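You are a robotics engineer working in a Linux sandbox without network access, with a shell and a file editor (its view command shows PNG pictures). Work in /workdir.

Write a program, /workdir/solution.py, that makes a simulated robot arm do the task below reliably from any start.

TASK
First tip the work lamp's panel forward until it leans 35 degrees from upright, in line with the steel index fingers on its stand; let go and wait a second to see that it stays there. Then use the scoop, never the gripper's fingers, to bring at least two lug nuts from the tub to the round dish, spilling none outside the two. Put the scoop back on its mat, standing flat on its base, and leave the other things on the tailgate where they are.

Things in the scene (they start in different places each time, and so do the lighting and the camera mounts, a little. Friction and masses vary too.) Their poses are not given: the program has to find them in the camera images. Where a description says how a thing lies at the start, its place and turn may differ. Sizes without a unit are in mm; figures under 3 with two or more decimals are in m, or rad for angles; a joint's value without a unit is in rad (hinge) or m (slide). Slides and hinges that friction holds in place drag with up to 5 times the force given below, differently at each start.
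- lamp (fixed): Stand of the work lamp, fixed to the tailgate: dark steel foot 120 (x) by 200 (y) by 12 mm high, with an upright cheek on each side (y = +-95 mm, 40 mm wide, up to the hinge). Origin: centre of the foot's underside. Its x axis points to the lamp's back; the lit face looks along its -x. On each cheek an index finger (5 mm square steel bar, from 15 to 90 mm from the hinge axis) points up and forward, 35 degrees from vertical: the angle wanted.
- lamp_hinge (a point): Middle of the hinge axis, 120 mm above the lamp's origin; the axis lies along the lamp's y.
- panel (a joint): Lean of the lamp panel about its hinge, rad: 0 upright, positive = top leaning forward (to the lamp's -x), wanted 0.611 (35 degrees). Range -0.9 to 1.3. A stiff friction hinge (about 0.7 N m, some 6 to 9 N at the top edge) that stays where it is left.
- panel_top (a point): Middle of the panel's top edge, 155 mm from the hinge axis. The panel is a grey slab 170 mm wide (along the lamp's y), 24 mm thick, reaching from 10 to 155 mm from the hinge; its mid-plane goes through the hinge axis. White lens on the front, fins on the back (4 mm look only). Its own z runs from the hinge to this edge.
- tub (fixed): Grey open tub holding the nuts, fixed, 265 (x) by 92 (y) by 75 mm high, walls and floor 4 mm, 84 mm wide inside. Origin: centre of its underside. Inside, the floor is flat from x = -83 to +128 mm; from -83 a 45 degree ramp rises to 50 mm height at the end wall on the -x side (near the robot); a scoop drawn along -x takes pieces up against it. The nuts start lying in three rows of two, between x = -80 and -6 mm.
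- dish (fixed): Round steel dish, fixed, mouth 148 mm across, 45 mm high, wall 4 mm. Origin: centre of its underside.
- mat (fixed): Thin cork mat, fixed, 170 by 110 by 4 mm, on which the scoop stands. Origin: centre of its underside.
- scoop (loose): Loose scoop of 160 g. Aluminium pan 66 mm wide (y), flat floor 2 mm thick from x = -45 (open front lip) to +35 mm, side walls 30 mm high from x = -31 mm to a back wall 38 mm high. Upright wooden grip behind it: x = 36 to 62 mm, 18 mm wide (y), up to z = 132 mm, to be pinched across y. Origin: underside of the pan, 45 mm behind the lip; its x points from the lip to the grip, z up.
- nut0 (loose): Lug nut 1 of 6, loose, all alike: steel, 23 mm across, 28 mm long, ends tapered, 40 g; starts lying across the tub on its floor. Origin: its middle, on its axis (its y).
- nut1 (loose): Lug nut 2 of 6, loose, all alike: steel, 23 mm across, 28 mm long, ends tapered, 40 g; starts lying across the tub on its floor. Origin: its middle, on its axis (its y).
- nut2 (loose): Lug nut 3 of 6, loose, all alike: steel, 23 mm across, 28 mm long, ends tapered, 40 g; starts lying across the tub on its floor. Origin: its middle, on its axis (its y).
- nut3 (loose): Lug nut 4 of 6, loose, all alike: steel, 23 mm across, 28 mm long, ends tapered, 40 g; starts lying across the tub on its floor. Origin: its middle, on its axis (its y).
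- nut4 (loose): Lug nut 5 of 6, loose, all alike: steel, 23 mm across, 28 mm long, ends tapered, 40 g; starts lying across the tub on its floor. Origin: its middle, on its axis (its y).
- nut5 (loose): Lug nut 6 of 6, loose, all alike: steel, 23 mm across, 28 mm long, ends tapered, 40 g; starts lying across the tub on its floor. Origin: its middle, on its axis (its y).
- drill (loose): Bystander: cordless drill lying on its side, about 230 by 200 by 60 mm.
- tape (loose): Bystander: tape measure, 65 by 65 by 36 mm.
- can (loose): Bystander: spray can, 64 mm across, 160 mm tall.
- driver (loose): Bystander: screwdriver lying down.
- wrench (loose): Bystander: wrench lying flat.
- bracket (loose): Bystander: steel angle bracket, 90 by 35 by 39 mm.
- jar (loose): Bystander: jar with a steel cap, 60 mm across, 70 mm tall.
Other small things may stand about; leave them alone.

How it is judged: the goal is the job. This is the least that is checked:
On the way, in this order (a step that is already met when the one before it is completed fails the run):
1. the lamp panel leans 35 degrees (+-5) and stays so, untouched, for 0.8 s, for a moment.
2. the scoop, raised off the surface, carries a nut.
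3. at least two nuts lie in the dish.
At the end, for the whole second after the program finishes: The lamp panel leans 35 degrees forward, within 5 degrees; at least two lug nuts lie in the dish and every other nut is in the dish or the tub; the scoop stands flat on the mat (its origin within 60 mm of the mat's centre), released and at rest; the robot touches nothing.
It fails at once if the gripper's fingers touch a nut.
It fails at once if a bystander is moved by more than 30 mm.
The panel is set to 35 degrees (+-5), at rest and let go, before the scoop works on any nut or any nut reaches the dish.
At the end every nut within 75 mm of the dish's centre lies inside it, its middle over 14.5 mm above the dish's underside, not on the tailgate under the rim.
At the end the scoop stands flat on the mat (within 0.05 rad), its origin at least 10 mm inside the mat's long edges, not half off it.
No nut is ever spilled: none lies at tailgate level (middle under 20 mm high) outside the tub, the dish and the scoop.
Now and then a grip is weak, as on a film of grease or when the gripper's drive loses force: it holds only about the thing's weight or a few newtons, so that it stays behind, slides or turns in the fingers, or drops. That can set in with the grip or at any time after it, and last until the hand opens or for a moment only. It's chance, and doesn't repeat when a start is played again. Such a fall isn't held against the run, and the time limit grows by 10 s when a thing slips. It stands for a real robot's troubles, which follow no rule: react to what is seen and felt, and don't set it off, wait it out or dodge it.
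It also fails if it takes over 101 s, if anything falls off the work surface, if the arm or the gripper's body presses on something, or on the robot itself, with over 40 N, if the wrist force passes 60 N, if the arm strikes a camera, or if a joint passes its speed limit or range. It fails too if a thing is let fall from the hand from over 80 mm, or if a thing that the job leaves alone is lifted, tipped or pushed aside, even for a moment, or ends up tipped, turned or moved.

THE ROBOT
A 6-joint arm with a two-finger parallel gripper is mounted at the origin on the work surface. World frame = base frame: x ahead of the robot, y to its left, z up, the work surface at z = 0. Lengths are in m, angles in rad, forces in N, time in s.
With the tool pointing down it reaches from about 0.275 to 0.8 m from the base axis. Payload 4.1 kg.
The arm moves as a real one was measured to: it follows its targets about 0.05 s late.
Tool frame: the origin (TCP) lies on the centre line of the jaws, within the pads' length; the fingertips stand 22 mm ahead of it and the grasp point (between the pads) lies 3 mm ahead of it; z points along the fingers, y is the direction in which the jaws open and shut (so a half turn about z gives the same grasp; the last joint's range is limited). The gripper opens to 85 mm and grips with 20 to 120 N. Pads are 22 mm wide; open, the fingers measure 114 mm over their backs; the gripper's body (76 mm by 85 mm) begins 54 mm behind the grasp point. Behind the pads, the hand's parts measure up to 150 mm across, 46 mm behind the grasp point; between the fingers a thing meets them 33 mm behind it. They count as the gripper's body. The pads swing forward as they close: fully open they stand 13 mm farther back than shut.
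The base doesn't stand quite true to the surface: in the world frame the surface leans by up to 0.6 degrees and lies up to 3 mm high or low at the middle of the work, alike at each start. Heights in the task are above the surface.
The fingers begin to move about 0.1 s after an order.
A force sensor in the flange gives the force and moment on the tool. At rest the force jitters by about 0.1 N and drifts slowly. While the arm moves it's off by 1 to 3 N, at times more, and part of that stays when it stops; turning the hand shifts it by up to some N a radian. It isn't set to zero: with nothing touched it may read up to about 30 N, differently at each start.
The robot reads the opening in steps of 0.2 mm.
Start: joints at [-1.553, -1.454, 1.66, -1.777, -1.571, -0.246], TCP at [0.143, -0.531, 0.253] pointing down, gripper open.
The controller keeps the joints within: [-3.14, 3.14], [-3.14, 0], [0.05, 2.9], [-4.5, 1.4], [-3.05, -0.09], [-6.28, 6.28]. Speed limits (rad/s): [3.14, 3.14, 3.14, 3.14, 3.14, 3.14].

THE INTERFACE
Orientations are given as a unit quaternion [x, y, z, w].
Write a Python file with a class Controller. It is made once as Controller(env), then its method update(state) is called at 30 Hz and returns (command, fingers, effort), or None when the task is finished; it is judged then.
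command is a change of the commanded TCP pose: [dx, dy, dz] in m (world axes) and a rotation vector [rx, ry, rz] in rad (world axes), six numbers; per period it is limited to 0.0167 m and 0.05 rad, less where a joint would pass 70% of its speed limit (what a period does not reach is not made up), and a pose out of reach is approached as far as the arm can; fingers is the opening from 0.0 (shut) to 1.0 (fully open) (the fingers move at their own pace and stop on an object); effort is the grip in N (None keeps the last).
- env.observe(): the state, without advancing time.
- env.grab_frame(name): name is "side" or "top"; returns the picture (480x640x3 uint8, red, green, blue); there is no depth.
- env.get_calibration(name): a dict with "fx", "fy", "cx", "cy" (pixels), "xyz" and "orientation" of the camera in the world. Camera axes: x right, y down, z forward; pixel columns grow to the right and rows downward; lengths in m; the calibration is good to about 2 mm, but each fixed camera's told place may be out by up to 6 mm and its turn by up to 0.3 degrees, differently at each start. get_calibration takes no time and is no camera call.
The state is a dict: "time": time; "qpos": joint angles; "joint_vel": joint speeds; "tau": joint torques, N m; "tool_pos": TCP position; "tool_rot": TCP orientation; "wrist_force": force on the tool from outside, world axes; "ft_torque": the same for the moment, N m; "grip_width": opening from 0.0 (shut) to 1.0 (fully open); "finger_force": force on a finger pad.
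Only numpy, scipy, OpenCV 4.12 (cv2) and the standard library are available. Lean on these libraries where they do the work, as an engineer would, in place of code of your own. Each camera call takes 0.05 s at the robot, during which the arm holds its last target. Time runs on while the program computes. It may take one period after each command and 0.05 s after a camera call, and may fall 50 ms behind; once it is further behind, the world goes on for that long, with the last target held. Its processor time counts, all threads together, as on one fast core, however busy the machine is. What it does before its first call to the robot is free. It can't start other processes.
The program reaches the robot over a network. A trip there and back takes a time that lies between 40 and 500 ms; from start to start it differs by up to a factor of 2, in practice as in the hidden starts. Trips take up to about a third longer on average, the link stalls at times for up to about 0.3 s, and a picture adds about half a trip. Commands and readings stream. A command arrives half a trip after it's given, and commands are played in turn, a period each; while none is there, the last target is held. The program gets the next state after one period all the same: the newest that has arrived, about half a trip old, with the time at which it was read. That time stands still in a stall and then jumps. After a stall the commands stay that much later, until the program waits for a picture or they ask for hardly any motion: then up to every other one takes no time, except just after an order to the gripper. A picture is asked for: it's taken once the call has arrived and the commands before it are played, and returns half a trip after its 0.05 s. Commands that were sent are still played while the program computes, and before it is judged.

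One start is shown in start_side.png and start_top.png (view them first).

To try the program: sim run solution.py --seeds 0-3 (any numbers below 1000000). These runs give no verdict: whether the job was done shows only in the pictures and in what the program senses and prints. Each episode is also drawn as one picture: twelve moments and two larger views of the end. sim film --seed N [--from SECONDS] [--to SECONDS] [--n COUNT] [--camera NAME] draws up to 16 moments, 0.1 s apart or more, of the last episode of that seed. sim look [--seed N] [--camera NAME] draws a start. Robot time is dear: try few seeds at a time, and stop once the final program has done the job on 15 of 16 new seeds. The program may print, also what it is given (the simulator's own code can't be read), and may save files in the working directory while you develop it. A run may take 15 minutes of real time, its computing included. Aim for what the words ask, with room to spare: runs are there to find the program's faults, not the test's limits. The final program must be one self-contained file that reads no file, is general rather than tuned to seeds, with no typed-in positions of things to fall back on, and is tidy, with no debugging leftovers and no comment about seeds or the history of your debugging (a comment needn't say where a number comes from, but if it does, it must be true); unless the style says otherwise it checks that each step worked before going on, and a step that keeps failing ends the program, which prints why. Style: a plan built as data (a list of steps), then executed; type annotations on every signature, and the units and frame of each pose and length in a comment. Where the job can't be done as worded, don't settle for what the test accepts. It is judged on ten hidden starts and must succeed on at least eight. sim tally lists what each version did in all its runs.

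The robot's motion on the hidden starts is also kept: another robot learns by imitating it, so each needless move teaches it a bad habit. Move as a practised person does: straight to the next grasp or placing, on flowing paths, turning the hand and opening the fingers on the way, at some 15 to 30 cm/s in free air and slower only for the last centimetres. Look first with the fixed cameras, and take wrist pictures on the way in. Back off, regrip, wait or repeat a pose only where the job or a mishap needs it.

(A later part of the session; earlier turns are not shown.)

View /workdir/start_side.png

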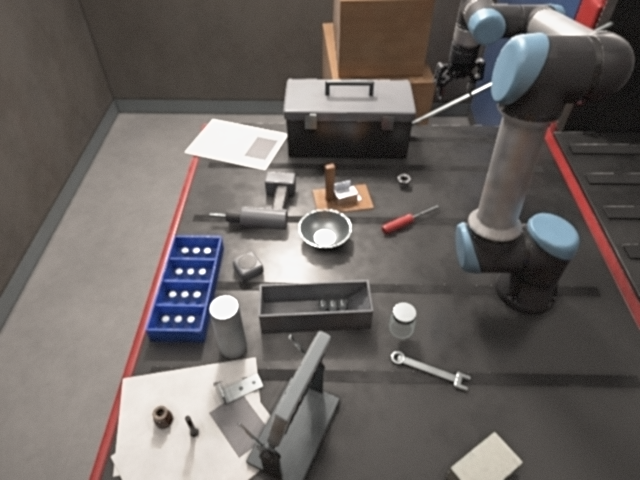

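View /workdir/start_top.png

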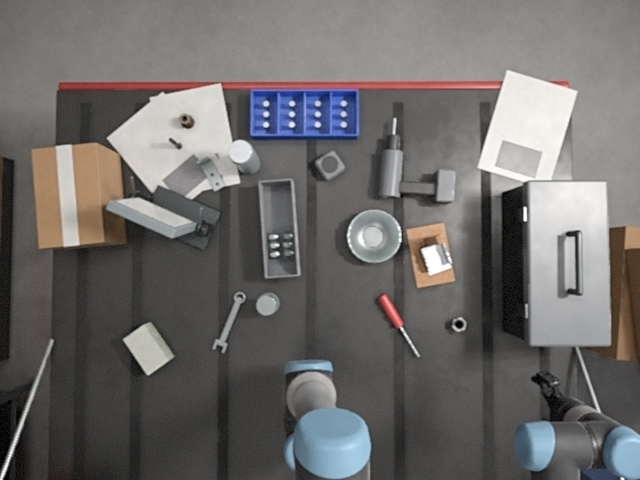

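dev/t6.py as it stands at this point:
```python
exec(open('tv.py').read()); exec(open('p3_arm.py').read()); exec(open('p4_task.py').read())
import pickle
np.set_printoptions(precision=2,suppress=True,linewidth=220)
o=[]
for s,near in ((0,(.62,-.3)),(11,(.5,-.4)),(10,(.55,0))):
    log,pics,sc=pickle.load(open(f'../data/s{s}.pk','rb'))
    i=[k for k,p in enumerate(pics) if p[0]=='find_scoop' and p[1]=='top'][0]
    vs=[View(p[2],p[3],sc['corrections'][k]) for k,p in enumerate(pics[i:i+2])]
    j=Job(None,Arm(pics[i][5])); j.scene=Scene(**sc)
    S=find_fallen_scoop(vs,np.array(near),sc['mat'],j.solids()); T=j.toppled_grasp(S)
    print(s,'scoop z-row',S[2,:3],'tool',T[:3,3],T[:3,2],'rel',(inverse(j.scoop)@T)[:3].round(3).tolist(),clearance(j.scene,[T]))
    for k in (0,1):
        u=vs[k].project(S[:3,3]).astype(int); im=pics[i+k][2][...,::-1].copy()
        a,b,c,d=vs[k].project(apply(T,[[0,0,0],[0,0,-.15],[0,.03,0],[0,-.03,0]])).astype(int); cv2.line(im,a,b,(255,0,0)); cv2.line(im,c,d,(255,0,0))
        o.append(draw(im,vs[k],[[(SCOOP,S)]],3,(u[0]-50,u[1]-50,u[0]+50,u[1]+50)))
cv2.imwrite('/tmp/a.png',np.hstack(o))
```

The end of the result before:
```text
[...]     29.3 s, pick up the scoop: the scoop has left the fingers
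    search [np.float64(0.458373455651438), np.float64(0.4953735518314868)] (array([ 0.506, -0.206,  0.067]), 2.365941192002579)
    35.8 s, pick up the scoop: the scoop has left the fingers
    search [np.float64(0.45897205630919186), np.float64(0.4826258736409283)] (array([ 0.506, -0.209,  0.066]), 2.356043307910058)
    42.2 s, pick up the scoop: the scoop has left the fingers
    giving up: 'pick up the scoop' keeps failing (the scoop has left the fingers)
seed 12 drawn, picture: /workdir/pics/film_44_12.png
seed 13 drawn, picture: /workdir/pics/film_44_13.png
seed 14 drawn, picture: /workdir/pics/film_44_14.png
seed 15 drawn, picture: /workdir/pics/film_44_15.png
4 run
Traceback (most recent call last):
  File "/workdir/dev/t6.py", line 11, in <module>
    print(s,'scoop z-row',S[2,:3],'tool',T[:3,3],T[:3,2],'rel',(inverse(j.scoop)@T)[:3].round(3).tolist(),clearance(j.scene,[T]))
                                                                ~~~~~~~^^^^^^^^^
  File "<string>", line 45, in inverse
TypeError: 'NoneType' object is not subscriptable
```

```bash
cd /workdir/dev; cat > t6.py <<'E'
exec(open('tv.py').read()); exec(open('p3_arm.py').read()); exec(open('p4_task.py').read())
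import pickle
np.set_printoptions(precision=2,suppress=True,linewidth=220)
o=[]
import glob
for f in sorted(glob.glob('../data/fall*.pk')):
    log,pics,sc=pickle.load(open(f,'rb'))
    i=[k for k,p in enumerate(pics) if p[0]=='find_scoop' and p[1]=='top'][0]
    near=[T for tag,st,T in log if tag not in('find_scoop',) and st['time']<pics[i][5]['time']][-1][:2,3]
    vs=[View(p[2],p[3],sc['corrections'][k]) for k,p in enumerate(pics[i:i+2])]
    j=Job(None,Arm(pics[i][5])); j.scene=Scene(**sc)
    S=find_fallen_scoop(vs,np.array(near),sc['mat'],j.solids())
    try: T=j.toppled_grasp(S)
    except Failure: T=pose(S[:3,3])@HAND_DOWN
    print(f,'ev %.2f'%scoop_evidence(vs,S,j.solids()),'%.2f'%scoop_evidence(vs,find_standing_scoop(vs,sc['mat'],.004,j.solids()),j.solids()),'scoop z-row',S[2,:3],'tool',T[:3,3],T[:3,2],'rel',(inverse(S)@T)[:3,2:].T.round(3).tolist(),'%.3f'%clearance(j.scene,[T]))
    for k in (0,1):
        u=vs[k].project(S[:3,3]).astype(int); im=pics[i+k][2][...,::-1].copy()
        a,b,c,d=vs[k].project(apply(T,[[0,0,0],[0,0,-.15],[0,.03,0],[0,-.03,0]])).astype(int); cv2.line(im,a,b,(255,0,0)); cv2.line(im,c,d,(255,0,0))
        o.append(draw(im,vs[k],[[(SCOOP,S)]],4,(u[0]-55,u[1]-55,u[0]+55,u[1]+55)))
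o+=[o[0]*0]*(-len(o)%4)
cv2.imwrite('/tmp/a.png',np.vstack([np.hstack(o[i:i+4]) for i in range(0,len(o),4)]))
E
for s in 0 10 11 12 13 15; do cp ../data/s$s.pk ../data/fall$s.pk; done; python3 t6.py
```

View /tmp/a.png

View /workdir/pics/film_44_12.png

```text
../data/fall0.pk ev 0.82 0.33 scoop z-row [-0.53  0.66  0.53] tool [ 0.71 -0.24  0.06] [-0.26 -0.05 -0.96] rel [[0.482, -0.482, -0.732], [0.049, 0.0, 0.085]] 0.006
Traceback (most recent call last):
  File "/workdir/dev/t6.py", line 13, in <module>
    try: T=j.toppled_grasp(S)
           ~~~~~~~~~~~~~~~^^^
  File "<string>", line 297, in toppled_grasp
ValueError: matmul: Input operand 0 does not have enough dimensions (has 0, gufunc core with signature (n?,k),(k,m?)->(n?,m?) requires 1)
```

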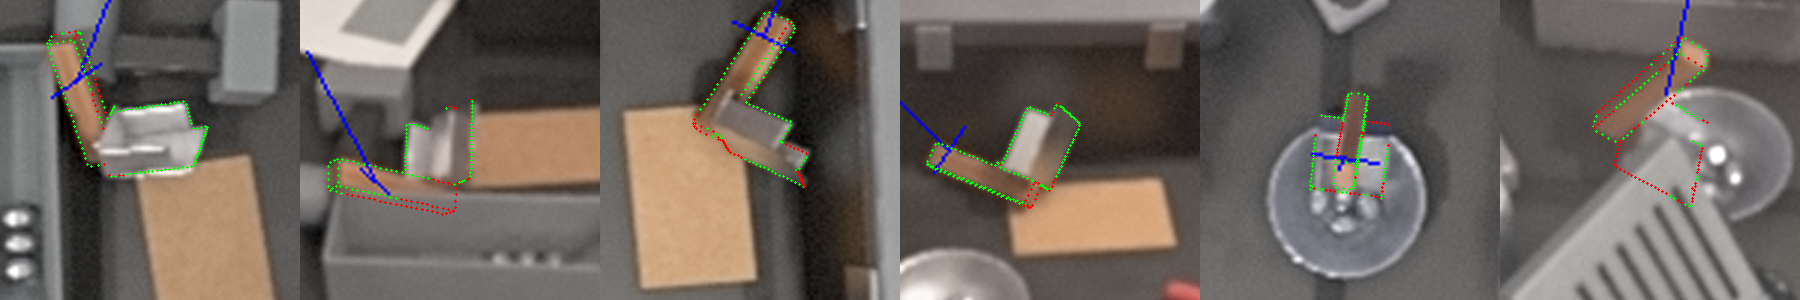

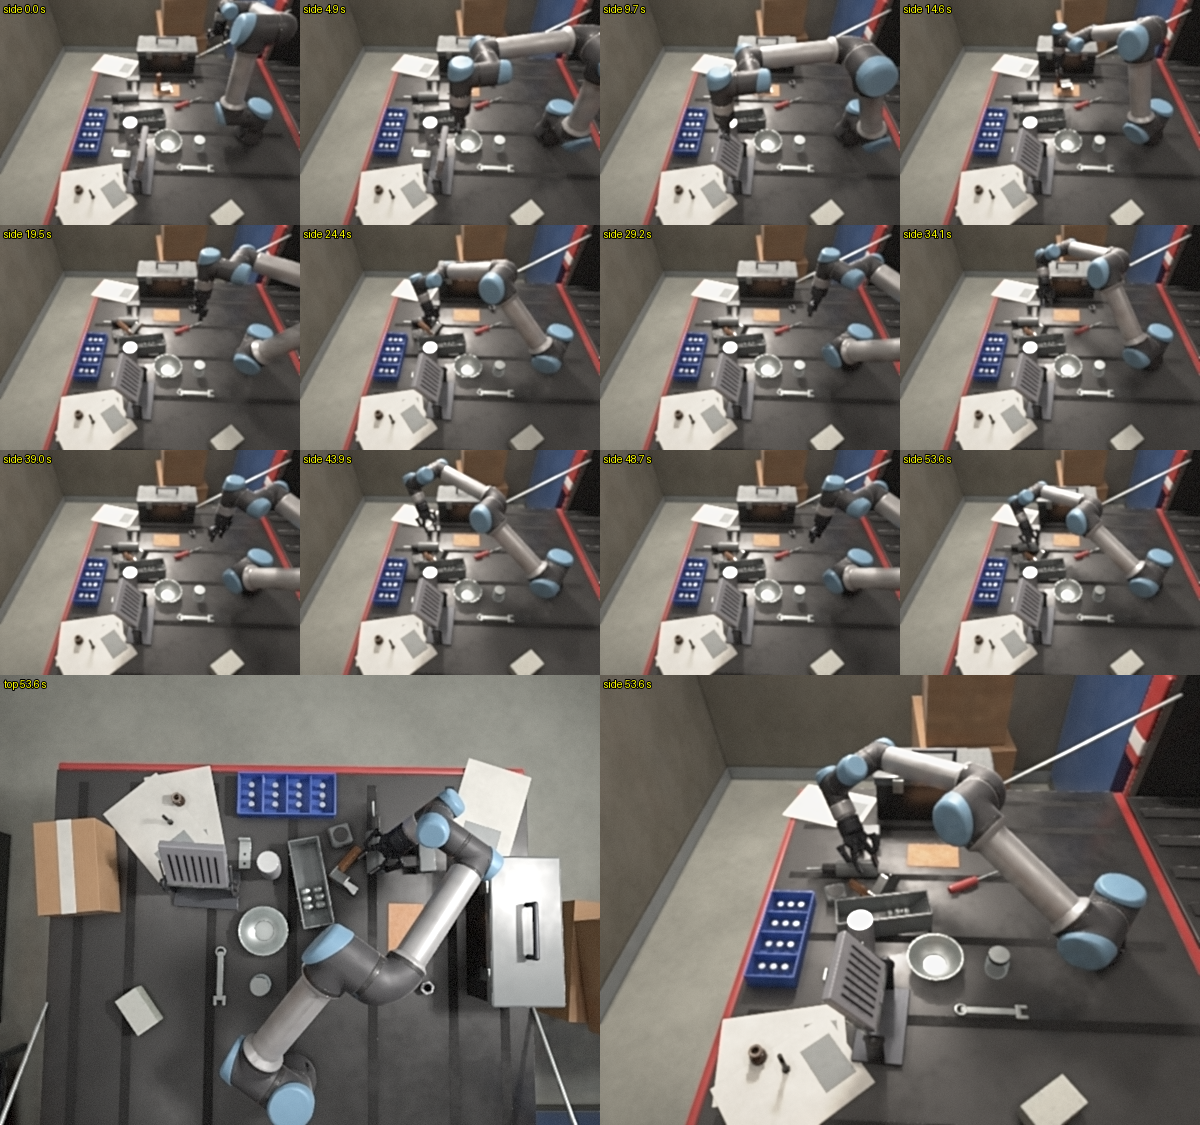

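```bash
cd /workdir/dev; sed -i "s/near=\[T for.*/near=[T for tag,st,T in log if tag in('go_to_tub','pour','put_back') and st['time']<pics[i][5]['time']][-1][:2,3]/" t6.py; python3 t6.py
```

View /tmp/a.png

```text
../data/fall0.pk ev 0.82 0.33 scoop z-row [-0.53  0.66  0.53] tool [ 0.71 -0.24  0.06] [-0.26 -0.05 -0.96] rel [[0.482, -0.482, -0.732], [0.049, 0.0, 0.085]] 0.006
../data/fall10.pk ev 0.58 0.39 scoop z-row [ 0.57 -0.02  0.82] tool [ 0.56 -0.01  0.15] [ 0.15 -0.04 -0.99] rel [[-0.435, -0.0, -0.9], [0.049, -0.0, 0.105]] 0.077
../data/fall11.pk ev 0.61 0.28 scoop z-row [-0.63  0.75 -0.2 ] tool [ 0.55 -0.51  0.03] [-0.41  0.52 -0.75] rel [[0.613, -0.613, -0.498], [0.04, 0.009, 0.093]] -0.076
../data/fall12.pk ev 0.79 0.30 scoop z-row [-0.6   0.73  0.31] tool [ 0.71 -0.2   0.04] [-0.22  0.28 -0.94] rel [[0.554, -0.554, -0.622], [0.049, 0.0, 0.085]] 0.024
../data/fall13.pk ev 0.53 0.41 scoop z-row [ 0.04 -0.64 -0.76] tool [ 0.69 -0.34  0.07] [ 0.  0. -1.] rel [[-0.042, 0.643, 0.764], [0.0, 0.0, 0.0]] 0.073
../data/fall15.pk ev 0.45 0.47 scoop z-row [ 0.47  0.55 -0.69] tool [ 0.51 -0.21  0.07] [ 0.  0. -1.] rel [[-0.47, -0.546, 0.693], [0.0, 0.0, 0.0]] 0.050
```

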